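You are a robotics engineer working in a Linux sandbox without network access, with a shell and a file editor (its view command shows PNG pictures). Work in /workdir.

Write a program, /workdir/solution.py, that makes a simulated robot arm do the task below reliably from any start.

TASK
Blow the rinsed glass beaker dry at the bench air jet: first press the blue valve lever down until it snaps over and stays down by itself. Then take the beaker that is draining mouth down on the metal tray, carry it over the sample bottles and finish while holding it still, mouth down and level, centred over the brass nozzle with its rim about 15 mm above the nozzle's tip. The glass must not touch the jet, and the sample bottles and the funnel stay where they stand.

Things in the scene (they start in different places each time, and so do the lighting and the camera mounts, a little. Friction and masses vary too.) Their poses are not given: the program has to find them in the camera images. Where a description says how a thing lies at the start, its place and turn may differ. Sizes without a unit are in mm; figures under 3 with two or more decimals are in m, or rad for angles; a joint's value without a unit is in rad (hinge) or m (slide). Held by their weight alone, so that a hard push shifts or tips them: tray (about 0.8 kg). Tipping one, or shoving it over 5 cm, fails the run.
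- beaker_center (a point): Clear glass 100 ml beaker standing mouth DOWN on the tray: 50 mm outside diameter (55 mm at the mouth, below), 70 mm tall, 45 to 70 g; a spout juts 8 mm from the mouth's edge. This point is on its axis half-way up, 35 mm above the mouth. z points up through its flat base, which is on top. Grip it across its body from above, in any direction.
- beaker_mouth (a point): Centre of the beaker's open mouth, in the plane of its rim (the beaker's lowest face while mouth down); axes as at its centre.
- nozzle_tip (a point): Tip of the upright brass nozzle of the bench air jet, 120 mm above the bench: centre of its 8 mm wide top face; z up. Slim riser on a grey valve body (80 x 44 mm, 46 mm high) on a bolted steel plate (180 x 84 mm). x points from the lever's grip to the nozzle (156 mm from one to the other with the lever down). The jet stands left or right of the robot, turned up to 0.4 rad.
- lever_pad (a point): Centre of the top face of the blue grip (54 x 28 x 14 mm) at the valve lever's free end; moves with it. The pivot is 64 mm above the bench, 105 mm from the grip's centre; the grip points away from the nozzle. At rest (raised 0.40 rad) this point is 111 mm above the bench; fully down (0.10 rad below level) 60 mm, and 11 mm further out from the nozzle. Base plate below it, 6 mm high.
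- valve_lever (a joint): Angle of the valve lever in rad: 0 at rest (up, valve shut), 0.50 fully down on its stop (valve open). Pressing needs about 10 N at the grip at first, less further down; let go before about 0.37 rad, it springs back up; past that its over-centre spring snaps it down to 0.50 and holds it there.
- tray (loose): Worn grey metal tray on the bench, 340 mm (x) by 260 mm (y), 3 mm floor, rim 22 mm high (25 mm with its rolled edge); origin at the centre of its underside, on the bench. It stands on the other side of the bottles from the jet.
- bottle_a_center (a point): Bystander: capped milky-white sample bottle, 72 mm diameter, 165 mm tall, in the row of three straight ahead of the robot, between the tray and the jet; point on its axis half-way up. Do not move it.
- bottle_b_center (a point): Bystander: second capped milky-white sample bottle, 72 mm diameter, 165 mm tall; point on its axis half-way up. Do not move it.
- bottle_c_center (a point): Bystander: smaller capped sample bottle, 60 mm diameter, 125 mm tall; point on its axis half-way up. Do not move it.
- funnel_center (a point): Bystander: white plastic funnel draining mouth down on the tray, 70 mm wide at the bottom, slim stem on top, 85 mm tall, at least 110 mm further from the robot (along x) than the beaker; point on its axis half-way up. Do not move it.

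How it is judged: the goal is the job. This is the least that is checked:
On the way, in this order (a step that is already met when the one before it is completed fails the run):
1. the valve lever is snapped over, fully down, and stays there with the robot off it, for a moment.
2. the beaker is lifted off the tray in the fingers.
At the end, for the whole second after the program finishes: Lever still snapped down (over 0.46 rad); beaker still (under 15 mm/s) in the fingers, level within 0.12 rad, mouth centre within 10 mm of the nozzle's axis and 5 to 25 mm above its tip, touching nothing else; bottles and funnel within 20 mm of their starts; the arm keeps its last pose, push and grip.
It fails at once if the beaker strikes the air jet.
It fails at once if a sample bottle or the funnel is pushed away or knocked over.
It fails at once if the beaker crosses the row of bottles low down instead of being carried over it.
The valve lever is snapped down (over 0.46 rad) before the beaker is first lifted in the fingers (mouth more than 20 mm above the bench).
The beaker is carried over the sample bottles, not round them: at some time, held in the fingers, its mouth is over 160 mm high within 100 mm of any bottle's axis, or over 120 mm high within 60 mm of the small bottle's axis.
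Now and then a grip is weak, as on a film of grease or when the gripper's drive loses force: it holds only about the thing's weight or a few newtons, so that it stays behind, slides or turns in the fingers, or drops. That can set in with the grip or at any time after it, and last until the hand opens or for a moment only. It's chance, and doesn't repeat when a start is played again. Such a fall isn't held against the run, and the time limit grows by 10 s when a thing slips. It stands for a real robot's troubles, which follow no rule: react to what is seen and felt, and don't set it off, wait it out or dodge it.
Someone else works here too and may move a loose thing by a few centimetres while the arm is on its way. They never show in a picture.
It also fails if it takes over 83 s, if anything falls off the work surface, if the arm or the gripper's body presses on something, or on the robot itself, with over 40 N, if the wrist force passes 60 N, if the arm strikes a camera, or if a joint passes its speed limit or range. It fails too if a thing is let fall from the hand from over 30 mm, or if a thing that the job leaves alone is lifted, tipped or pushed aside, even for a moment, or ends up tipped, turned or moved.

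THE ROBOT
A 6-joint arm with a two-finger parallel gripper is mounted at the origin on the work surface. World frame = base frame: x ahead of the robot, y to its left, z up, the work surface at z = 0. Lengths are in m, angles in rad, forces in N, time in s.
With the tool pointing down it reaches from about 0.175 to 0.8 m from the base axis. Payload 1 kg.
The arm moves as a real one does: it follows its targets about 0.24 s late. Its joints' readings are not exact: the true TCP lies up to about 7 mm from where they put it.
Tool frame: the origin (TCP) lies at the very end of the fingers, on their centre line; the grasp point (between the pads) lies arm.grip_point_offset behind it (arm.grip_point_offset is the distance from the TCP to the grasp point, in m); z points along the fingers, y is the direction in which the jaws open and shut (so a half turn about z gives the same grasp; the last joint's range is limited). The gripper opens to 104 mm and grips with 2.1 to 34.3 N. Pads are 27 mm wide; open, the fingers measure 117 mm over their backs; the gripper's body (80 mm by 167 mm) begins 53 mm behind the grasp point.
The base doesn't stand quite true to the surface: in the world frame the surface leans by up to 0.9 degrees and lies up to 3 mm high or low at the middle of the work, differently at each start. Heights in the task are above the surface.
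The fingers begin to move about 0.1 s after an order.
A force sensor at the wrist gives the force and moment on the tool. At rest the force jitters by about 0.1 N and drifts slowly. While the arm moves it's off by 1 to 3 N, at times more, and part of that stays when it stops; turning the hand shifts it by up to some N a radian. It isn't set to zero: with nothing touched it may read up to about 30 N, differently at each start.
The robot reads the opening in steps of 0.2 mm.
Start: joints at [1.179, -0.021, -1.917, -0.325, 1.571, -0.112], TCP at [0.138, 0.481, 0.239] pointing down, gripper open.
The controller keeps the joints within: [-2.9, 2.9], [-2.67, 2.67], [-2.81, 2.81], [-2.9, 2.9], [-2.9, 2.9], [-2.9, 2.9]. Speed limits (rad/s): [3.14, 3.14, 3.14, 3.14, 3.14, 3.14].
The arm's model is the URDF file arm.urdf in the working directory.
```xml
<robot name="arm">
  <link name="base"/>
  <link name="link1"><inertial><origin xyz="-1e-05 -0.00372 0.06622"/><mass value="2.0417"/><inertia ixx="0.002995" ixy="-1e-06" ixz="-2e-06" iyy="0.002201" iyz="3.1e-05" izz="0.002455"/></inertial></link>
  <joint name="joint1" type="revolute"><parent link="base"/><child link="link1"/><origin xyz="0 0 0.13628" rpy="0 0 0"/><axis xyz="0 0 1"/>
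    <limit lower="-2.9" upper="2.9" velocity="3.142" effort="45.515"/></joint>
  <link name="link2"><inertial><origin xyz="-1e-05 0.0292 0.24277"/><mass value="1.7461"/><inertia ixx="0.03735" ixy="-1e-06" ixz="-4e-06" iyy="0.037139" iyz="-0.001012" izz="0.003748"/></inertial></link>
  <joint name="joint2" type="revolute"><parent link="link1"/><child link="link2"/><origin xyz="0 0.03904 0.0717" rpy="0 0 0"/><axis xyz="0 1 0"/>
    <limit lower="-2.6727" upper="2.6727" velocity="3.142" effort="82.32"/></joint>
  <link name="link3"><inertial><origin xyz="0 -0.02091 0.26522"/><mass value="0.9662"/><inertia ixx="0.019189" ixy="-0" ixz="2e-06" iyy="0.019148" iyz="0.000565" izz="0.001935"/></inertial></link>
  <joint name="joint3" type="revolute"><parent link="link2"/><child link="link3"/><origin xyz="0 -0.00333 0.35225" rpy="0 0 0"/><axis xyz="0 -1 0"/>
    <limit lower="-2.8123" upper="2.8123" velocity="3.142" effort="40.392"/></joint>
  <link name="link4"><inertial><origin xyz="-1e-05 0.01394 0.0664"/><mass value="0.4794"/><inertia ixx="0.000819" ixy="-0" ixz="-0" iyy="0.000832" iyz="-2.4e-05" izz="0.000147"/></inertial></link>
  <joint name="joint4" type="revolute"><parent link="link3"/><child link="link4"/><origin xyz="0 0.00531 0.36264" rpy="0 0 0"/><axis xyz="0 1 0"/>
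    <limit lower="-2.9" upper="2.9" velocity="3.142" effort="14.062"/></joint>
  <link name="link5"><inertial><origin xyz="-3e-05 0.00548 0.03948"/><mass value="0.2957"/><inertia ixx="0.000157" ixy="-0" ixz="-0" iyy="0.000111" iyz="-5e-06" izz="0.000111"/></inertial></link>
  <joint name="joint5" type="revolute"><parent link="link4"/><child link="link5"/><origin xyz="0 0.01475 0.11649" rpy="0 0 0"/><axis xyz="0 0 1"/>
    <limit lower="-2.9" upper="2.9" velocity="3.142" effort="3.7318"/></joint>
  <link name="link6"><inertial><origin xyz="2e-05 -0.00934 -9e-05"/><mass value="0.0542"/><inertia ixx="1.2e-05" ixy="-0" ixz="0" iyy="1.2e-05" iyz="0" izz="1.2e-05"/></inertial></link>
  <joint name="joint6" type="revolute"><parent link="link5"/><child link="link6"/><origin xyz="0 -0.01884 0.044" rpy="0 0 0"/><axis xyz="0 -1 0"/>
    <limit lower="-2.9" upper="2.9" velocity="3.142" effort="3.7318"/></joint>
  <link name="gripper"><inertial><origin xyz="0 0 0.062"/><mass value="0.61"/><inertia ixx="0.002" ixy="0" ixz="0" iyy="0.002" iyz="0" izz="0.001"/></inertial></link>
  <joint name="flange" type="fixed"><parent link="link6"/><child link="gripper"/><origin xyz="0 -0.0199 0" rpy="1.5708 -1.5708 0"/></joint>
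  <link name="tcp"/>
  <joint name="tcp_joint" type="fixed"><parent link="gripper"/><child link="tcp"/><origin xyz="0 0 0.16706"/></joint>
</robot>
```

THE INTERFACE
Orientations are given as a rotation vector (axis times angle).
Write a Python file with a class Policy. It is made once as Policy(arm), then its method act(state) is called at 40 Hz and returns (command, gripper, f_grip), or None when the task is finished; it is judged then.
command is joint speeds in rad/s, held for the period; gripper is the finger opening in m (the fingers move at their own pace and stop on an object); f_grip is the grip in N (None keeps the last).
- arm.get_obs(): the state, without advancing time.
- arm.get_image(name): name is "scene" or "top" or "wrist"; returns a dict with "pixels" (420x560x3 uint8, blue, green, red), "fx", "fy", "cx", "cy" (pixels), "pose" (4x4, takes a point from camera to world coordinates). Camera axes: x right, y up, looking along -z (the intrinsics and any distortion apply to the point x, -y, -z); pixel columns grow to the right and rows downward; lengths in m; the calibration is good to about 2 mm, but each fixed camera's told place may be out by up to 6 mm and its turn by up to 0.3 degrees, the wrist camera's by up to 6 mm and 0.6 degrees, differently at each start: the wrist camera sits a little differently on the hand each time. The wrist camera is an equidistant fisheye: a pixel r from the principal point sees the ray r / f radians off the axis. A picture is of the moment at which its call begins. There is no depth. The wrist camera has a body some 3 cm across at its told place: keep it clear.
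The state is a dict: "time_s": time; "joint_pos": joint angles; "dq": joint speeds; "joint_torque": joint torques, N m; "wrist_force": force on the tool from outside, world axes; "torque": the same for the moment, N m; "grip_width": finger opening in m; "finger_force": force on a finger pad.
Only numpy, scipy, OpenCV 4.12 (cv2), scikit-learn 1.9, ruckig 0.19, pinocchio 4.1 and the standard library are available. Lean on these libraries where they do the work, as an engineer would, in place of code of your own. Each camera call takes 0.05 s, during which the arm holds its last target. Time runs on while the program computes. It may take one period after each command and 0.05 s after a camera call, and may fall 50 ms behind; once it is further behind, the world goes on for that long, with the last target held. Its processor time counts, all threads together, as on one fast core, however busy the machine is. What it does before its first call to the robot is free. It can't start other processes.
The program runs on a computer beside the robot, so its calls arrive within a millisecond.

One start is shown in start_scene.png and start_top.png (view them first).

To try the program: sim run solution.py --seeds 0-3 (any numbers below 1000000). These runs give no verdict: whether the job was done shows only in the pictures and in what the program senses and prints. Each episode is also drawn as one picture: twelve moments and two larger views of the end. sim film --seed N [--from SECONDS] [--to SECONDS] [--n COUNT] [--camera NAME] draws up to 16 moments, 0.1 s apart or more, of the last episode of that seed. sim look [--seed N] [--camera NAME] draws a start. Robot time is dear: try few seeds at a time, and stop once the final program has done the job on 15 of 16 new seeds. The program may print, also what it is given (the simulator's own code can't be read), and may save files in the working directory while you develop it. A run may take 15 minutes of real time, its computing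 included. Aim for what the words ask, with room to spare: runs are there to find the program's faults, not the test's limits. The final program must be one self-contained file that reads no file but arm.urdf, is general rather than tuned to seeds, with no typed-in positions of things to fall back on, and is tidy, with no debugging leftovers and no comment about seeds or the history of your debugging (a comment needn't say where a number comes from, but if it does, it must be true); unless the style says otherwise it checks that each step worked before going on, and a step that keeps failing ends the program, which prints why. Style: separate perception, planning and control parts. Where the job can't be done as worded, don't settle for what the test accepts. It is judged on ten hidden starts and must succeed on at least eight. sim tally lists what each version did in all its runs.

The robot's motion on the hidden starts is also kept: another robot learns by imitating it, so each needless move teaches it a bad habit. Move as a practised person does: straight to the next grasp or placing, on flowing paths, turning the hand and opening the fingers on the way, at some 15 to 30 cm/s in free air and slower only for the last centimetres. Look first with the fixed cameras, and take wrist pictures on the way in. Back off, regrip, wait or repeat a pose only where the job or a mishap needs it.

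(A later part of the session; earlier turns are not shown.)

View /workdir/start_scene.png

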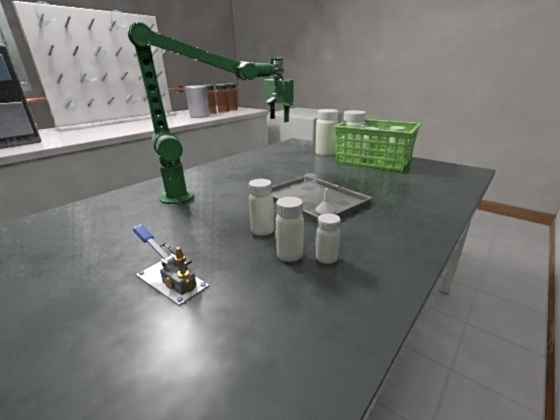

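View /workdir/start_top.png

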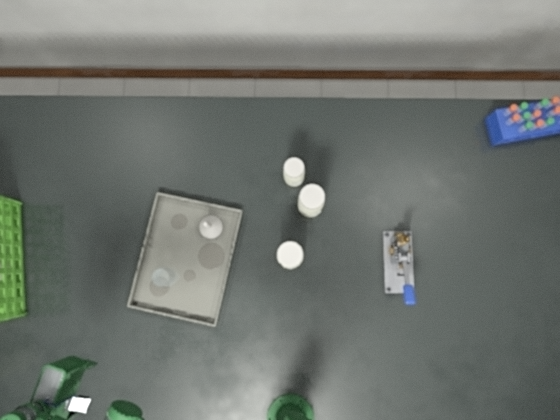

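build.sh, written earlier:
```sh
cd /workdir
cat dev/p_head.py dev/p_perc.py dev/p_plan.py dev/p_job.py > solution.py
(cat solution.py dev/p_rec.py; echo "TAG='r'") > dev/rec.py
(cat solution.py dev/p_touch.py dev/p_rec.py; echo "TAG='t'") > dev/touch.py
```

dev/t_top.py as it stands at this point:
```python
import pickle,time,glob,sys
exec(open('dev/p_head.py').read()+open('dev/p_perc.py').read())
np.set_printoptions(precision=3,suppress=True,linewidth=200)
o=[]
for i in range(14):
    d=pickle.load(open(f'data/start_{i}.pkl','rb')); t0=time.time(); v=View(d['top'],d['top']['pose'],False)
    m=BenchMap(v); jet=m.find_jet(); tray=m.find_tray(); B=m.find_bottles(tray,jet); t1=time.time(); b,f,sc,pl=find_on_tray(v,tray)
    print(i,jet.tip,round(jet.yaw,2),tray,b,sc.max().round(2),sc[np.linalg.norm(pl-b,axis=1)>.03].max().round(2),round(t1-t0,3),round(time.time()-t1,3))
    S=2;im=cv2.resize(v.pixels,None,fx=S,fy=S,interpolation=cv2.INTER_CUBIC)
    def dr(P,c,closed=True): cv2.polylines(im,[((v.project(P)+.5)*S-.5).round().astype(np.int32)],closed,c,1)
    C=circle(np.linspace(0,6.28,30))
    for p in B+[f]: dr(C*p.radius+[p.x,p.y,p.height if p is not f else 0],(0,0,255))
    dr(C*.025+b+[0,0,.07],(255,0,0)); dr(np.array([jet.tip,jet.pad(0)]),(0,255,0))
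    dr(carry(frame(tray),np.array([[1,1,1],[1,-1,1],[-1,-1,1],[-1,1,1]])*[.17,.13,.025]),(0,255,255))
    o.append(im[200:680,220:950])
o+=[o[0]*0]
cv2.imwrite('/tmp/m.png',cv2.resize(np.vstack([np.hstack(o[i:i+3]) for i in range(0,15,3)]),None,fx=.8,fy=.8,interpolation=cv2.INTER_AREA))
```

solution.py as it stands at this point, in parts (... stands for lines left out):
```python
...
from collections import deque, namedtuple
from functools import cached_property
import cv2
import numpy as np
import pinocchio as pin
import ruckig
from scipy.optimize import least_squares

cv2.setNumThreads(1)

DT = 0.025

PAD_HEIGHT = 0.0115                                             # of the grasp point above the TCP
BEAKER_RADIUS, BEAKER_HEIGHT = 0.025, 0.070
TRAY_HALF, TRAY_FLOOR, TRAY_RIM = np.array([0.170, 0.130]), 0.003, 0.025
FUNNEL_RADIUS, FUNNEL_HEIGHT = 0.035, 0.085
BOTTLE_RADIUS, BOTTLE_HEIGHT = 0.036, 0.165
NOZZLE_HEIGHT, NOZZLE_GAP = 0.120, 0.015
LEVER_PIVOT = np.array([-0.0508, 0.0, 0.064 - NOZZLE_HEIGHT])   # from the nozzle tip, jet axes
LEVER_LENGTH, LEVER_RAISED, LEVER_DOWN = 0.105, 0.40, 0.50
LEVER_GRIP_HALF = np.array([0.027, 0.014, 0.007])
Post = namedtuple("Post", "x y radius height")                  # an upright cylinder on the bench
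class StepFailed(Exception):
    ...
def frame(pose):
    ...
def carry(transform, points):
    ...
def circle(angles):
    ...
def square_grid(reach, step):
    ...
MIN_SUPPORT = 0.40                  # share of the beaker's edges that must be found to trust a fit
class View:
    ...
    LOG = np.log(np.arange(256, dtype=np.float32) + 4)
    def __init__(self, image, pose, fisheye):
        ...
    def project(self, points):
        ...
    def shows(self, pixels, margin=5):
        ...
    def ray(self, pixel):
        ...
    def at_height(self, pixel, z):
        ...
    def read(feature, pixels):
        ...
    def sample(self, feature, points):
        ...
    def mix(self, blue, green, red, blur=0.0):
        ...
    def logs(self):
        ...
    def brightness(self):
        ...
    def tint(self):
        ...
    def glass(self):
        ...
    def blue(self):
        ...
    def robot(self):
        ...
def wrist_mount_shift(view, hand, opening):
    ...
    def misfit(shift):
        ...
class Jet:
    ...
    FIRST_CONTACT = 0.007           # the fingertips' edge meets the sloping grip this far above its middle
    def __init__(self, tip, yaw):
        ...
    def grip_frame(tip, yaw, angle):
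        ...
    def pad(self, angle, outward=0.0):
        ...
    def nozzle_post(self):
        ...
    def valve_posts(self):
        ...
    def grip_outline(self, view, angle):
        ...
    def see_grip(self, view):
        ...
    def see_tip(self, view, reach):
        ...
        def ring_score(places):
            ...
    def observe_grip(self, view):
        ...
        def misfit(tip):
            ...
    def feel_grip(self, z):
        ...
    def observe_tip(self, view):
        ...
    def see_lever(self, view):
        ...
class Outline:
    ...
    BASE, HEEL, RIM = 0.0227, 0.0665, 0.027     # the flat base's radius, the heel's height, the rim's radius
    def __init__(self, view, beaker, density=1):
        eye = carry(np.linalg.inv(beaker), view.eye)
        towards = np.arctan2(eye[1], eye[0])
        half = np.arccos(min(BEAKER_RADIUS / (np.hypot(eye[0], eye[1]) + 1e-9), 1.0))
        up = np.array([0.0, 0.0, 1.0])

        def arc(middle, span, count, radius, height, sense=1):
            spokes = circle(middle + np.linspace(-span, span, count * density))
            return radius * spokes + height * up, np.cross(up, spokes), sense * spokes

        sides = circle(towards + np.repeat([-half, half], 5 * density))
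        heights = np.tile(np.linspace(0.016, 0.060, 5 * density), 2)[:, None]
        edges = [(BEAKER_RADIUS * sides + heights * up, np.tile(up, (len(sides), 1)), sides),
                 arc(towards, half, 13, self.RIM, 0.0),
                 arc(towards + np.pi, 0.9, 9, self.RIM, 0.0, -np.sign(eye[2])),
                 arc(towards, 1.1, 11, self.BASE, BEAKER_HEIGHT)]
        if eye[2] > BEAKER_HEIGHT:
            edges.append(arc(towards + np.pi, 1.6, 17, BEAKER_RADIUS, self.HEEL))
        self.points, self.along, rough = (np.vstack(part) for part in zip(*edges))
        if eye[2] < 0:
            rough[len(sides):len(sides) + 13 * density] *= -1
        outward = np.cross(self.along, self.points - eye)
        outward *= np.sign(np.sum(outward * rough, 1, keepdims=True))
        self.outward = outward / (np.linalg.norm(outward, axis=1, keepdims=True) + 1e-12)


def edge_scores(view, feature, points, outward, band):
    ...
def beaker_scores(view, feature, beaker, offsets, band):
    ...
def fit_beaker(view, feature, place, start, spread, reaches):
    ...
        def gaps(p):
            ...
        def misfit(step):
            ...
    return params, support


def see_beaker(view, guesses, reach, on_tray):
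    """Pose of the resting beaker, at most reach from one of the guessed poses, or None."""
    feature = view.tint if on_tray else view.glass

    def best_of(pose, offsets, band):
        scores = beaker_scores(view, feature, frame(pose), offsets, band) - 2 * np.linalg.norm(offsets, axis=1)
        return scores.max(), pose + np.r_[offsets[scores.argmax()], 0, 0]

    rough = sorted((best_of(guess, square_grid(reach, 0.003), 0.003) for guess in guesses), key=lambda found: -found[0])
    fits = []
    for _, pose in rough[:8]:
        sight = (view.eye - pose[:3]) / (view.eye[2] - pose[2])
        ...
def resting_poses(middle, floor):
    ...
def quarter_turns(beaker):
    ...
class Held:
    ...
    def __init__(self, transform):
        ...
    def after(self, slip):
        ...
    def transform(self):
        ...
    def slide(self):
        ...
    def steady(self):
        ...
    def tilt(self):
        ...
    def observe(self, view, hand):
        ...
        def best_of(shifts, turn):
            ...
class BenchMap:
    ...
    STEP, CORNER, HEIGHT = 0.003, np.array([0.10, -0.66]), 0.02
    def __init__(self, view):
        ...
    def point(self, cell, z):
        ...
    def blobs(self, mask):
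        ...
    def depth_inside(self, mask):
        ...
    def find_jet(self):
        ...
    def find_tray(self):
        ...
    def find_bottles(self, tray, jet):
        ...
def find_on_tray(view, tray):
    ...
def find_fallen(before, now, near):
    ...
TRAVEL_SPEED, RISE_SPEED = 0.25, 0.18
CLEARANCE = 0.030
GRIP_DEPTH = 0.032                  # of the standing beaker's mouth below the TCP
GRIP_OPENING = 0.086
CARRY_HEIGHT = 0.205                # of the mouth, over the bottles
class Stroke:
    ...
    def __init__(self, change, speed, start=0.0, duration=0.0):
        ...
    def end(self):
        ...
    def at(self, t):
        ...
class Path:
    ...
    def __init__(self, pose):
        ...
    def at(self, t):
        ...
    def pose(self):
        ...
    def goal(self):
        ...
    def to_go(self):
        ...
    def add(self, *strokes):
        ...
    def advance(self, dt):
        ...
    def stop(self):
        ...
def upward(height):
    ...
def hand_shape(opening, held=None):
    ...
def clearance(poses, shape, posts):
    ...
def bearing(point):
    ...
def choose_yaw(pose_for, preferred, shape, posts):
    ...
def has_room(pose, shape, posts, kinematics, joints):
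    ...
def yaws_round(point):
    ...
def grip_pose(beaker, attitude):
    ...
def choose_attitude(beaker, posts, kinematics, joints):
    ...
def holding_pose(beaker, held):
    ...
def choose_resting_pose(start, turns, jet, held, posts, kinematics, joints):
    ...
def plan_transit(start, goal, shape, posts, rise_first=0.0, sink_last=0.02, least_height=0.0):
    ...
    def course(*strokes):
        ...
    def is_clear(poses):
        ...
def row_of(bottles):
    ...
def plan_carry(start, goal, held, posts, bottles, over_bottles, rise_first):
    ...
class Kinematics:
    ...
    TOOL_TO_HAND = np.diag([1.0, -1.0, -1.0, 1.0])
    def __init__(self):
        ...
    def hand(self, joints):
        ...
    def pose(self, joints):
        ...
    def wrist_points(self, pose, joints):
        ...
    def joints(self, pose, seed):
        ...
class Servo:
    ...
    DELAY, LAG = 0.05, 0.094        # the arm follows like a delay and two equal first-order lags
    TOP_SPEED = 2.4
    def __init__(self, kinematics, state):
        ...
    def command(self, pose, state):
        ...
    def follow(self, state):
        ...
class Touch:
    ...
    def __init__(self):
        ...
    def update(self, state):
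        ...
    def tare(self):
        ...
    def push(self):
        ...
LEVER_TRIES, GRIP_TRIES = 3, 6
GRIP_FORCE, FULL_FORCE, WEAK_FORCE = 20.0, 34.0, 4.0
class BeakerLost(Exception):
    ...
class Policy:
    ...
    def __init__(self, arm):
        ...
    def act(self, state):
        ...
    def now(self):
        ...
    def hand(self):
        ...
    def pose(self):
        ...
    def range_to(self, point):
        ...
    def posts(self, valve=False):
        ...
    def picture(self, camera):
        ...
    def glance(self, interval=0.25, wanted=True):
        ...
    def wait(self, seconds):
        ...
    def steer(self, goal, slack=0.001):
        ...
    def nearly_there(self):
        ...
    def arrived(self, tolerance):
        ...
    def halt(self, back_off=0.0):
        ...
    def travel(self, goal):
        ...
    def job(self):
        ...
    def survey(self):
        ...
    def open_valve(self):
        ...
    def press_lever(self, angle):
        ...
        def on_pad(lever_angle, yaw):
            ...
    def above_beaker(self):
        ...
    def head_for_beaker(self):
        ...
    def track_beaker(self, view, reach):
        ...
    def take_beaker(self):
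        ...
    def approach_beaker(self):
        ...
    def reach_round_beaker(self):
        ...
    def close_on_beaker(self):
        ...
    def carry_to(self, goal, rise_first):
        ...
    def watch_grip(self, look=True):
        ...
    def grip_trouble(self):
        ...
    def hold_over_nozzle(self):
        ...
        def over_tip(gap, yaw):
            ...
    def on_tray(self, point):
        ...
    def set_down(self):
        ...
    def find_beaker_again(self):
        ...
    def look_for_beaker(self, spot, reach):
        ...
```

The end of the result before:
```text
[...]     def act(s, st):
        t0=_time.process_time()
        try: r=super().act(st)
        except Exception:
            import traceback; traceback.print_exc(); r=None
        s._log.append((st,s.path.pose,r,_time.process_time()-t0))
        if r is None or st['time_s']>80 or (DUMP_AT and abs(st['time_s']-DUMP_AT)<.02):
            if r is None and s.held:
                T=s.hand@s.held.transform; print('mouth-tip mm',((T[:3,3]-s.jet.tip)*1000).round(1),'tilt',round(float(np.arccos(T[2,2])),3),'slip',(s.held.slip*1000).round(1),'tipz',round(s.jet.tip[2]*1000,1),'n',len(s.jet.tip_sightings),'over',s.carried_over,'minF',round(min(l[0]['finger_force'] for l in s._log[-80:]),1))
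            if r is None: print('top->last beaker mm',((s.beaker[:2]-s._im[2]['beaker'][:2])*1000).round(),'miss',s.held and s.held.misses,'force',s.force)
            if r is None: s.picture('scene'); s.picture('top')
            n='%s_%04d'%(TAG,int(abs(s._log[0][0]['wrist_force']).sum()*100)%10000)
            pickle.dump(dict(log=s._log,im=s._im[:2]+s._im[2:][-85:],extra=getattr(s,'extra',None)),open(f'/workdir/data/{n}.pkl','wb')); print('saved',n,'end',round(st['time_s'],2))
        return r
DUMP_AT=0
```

```bash
cd /workdir && python3 - <<'E'
import re
def sub(f,a,b,n=1):
    s=open(f).read(); assert s.count(a)>=1,(f,a); open(f,'w').write(s.replace(a,b))
sub('dev/p_head.py','TRAY_HALF, TRAY_FLOOR, TRAY_RIM = np.array([0.170, 0.130]), 0.003, 0.025','TRAY_HALF, TRAY_FLOOR = np.array([0.170, 0.130]), 0.003')
for f in ['head','perc','plan','job','rec','drop']:
    p=f'dev/p_{f}.py'; s=open(p).read(); s=re.sub(r'(?<![_\w])carry\(', 'apply(', s); open(p,'w').write(s)
sub('dev/p_perc.py','''arc(towards, half, 13, self.RIM, 0.0),''','''arc(towards, half, 13, self.RIM, 0.0, np.sign(eye[2])),''')
sub('dev/p_perc.py','''        if eye[2] < 0:
            rough[len(sides):len(sides) + 13 * density] *= -1
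''','')
sub('dev/p_perc.py','''    def best_of(pose, offsets, band):
        scores = beaker_scores''','''    def best_of(pose, offsets, band):
        """The best-scoring shift of a pose; of equally good ones, the shortest."""
        scores = beaker_scores''')
E
sh dev/build.sh; awk 'length>120' solution.py | wc -l; python3 -m pyflakes solution.py 2>&1 | head; grep -n "TRAY_RIM\|carry(" solution.py; sim run solution.py --seeds 200-203
```

```text
4
778:def plan_carry(start, goal, held, posts, bottles, over_bottles, rise_first):
1166:        self.path.add(*plan_carry(start, goal, self.held, self.posts(valve=True), self.bottles, over_bottles, rise_first))
seed 200: ran (14.17 s)
  peaks (forces smoothed over 0.04 s; joint_speed as a share of its limit): {'wrist_N': 10.59, 'joint_speed': 0.18}
seed 201: ran (14.82 s)
  peaks (forces smoothed over 0.04 s; joint_speed as a share of its limit): {'wrist_N': 10.99, 'joint_speed': 0.27}
seed 202: ran (13.62 s)
  peaks (forces smoothed over 0.04 s; joint_speed as a share of its limit): {'wrist_N': 11.35, 'joint_speed': 0.17}
seed 203: ran (14.33 s, 0.08 s of it while the program computed)
  peaks (forces smoothed over 0.04 s; joint_speed as a share of its limit): {'wrist_N': 11.31, 'joint_speed': 0.23}
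seed 200 drawn, picture: /workdir/pics/film_63_200.png
seed 201 drawn, picture: /workdir/pics/film_63_201.png
seed 202 drawn, picture: /workdir/pics/film_63_202.png
seed 203 drawn, picture: /workdir/pics/film_63_203.png
4 run
```

View /workdir/pics/film_63_200.png

View /workdir/pics/film_63_201.png

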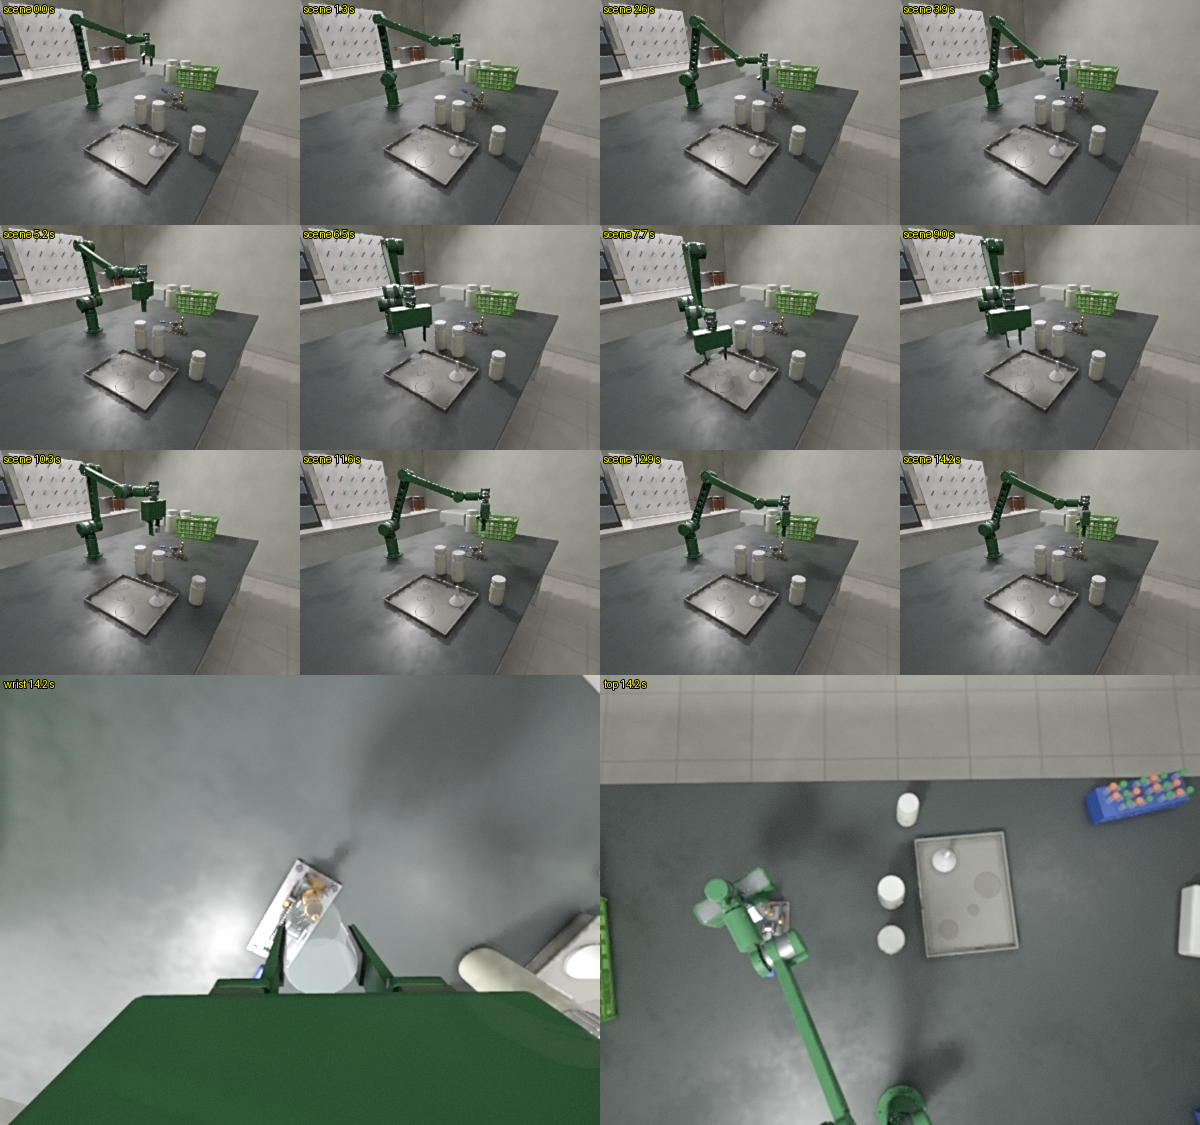

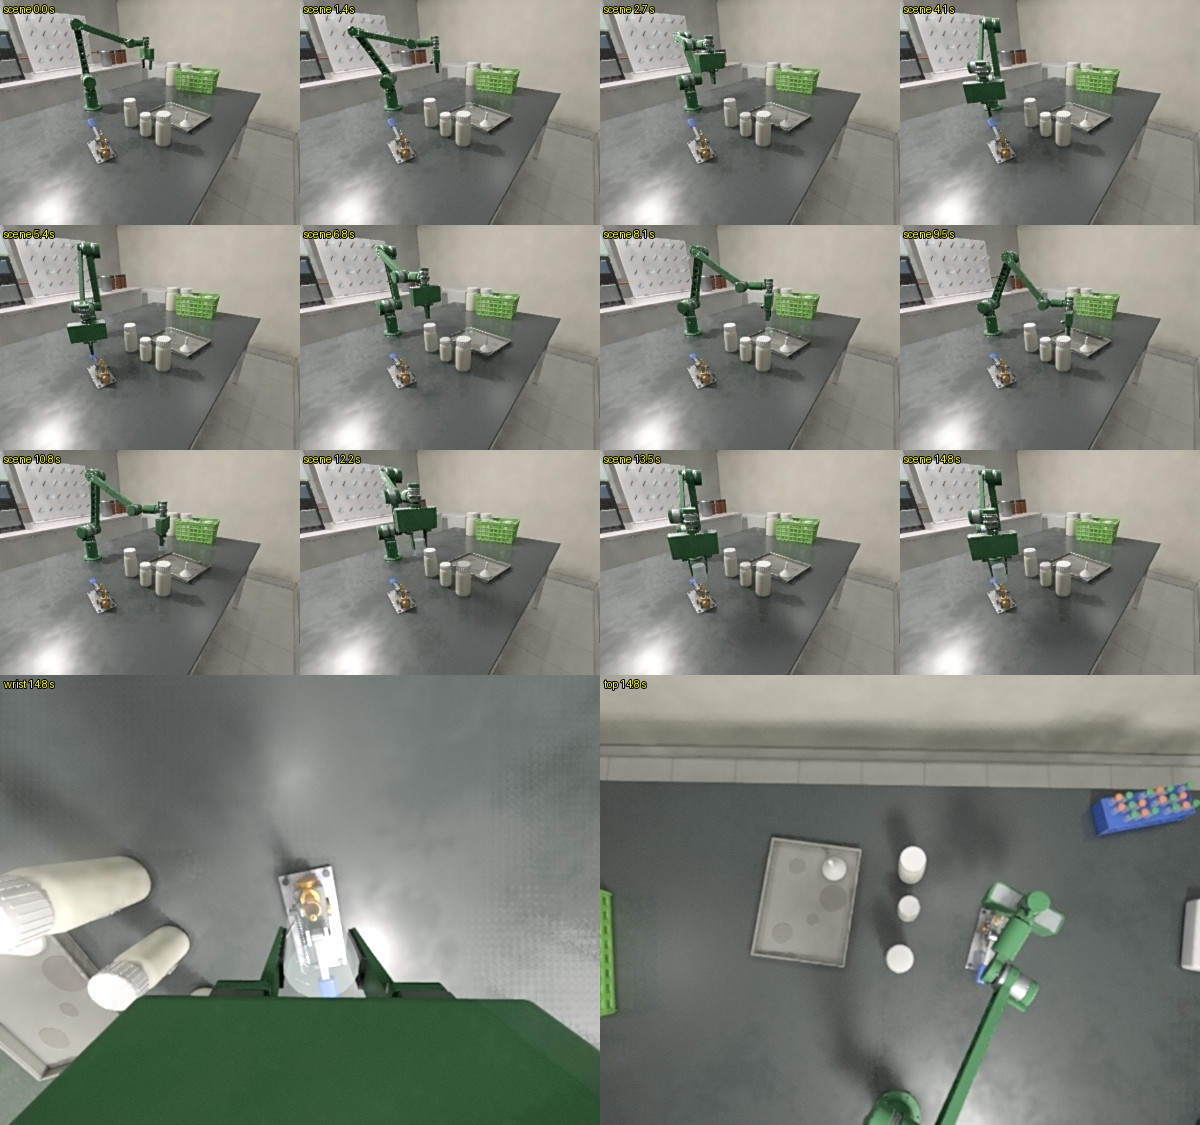

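```bash
cd /workdir && sim film --seed 201 --from 14.7 --n 1 --camera scene; sim run solution.py --seeds 204-209
```

```text
picture: /workdir/pics/part_3_201.png
seed 204: ran (15.77 s)
  peaks (forces smoothed over 0.04 s; joint_speed as a share of its limit): {'wrist_N': 10.82, 'joint_speed': 0.24}
seed 205: ran (14.52 s)
  peaks (forces smoothed over 0.04 s; joint_speed as a share of its limit): {'wrist_N': 10.77, 'joint_speed': 0.23}
seed 206: ran (13.9 s)
  peaks (forces smoothed over 0.04 s; joint_speed as a share of its limit): {'wrist_N': 11.08, 'joint_speed': 0.21}
seed 207: ran (15.92 s, 0.05 s of it while the program computed)
  peaks (forces smoothed over 0.04 s; joint_speed as a share of its limit): {'wrist_N': 11.14, 'joint_speed': 0.24}
seed 208: ran (13.7 s)
  peaks (forces smoothed over 0.04 s; joint_speed as a share of its limit): {'wrist_N': 11.0, 'joint_speed': 0.21}
seed 209: ran (20.33 s, 0.23 s of it while the program computed)
  peaks (forces smoothed over 0.04 s; joint_speed as a share of its limit): {'wrist_N': 11.52, 'joint_speed': 0.25}
  printed:
    10.5 s: the grip on the beaker is weak; setting it down to grip it again.
    11.8 s: the beaker slides in the fingers; setting it down to grip it again.
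    11.9 s: the fingers are empty; looking for the beaker.
seed 204 drawn, picture: /workdir/pics/film_69_204.png
seed 205 drawn, picture: /workdir/pics/film_69_205.png
seed 206 drawn, picture: /workdir/pics/film_69_206.png
seed 207 drawn, picture: /workdir/pics/film_69_207.png
seed 208 drawn, picture: /workdir/pics/film_69_208.png
seed 209 drawn, picture: /workdir/pics/film_69_209.png
6 run
```

View /workdir/pics/film_69_209.png

View /workdir/pics/part_3_201.png

```bash
cd /workdir && sim film --seed 209 --from 9.9 --to 13.5 --n 16 --camera wrist; sim tally | tail -2
```

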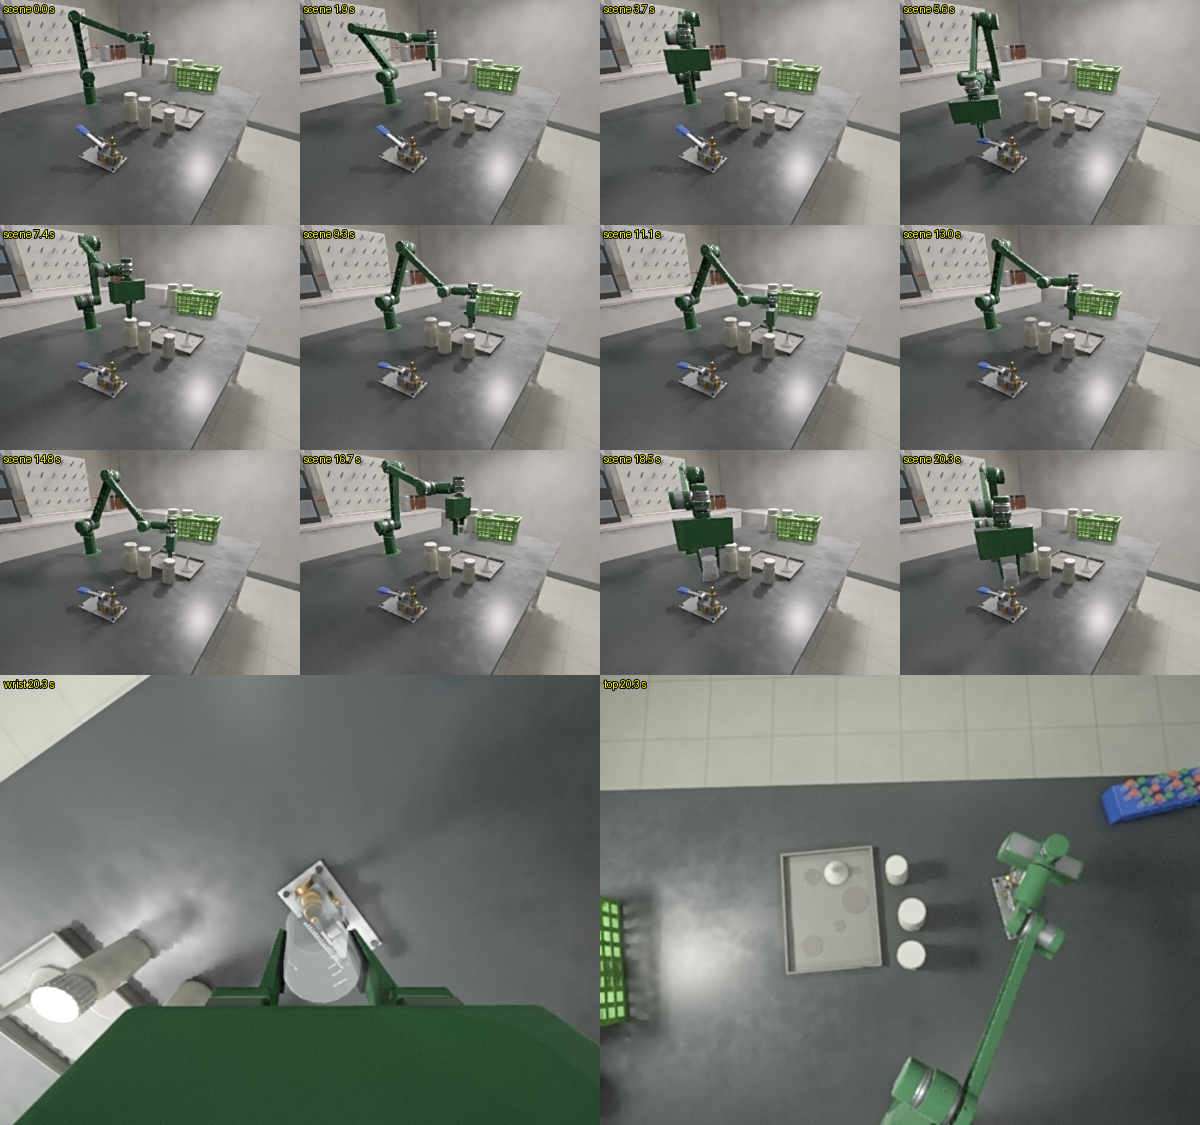

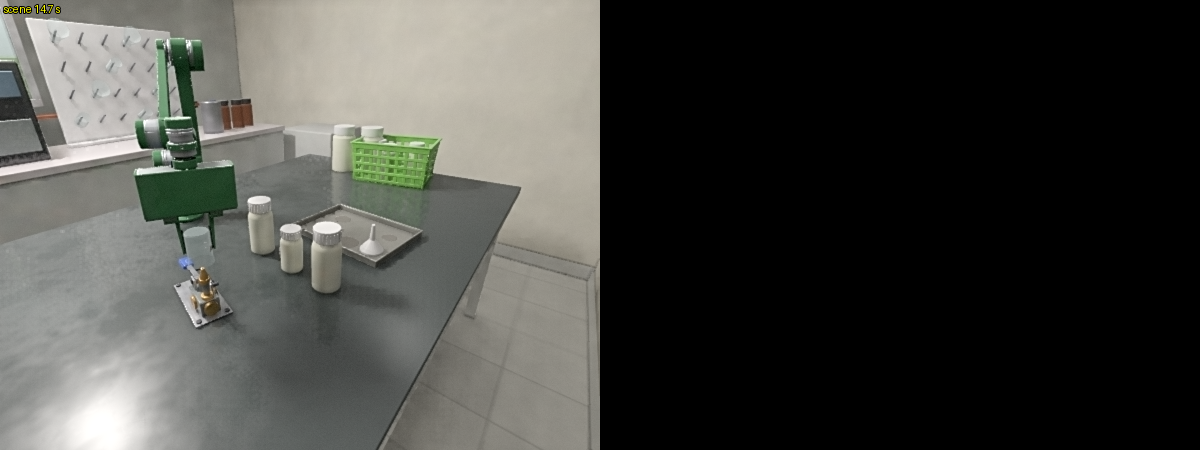

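```text
picture: /workdir/pics/part_4_209.png
version 12, dev/tmp.py: 4 runs, on seeds 12,15-16,104; peak wrist force 14 N, highest fall 62 mm, largest shift of a thing to be left alone 0 mm
version 13, solution.py as it stands: 10 runs, on seeds 200-209; peak wrist force 12 N, highest fall 0 mm, largest shift of a thing to be left alone 0 mm
```

View /workdir/pics/part_4_209.png

```bash
cd /workdir && python3 - <<'E'
import cv2,numpy as np
im=cv2.imread('pics/part_3_201.png')[200:330,140:270]
cv2.imwrite('/tmp/z.png',cv2.resize(im,None,fx=6,fy=6,interpolation=cv2.INTER_CUBIC))
E
```

View /tmp/z.png

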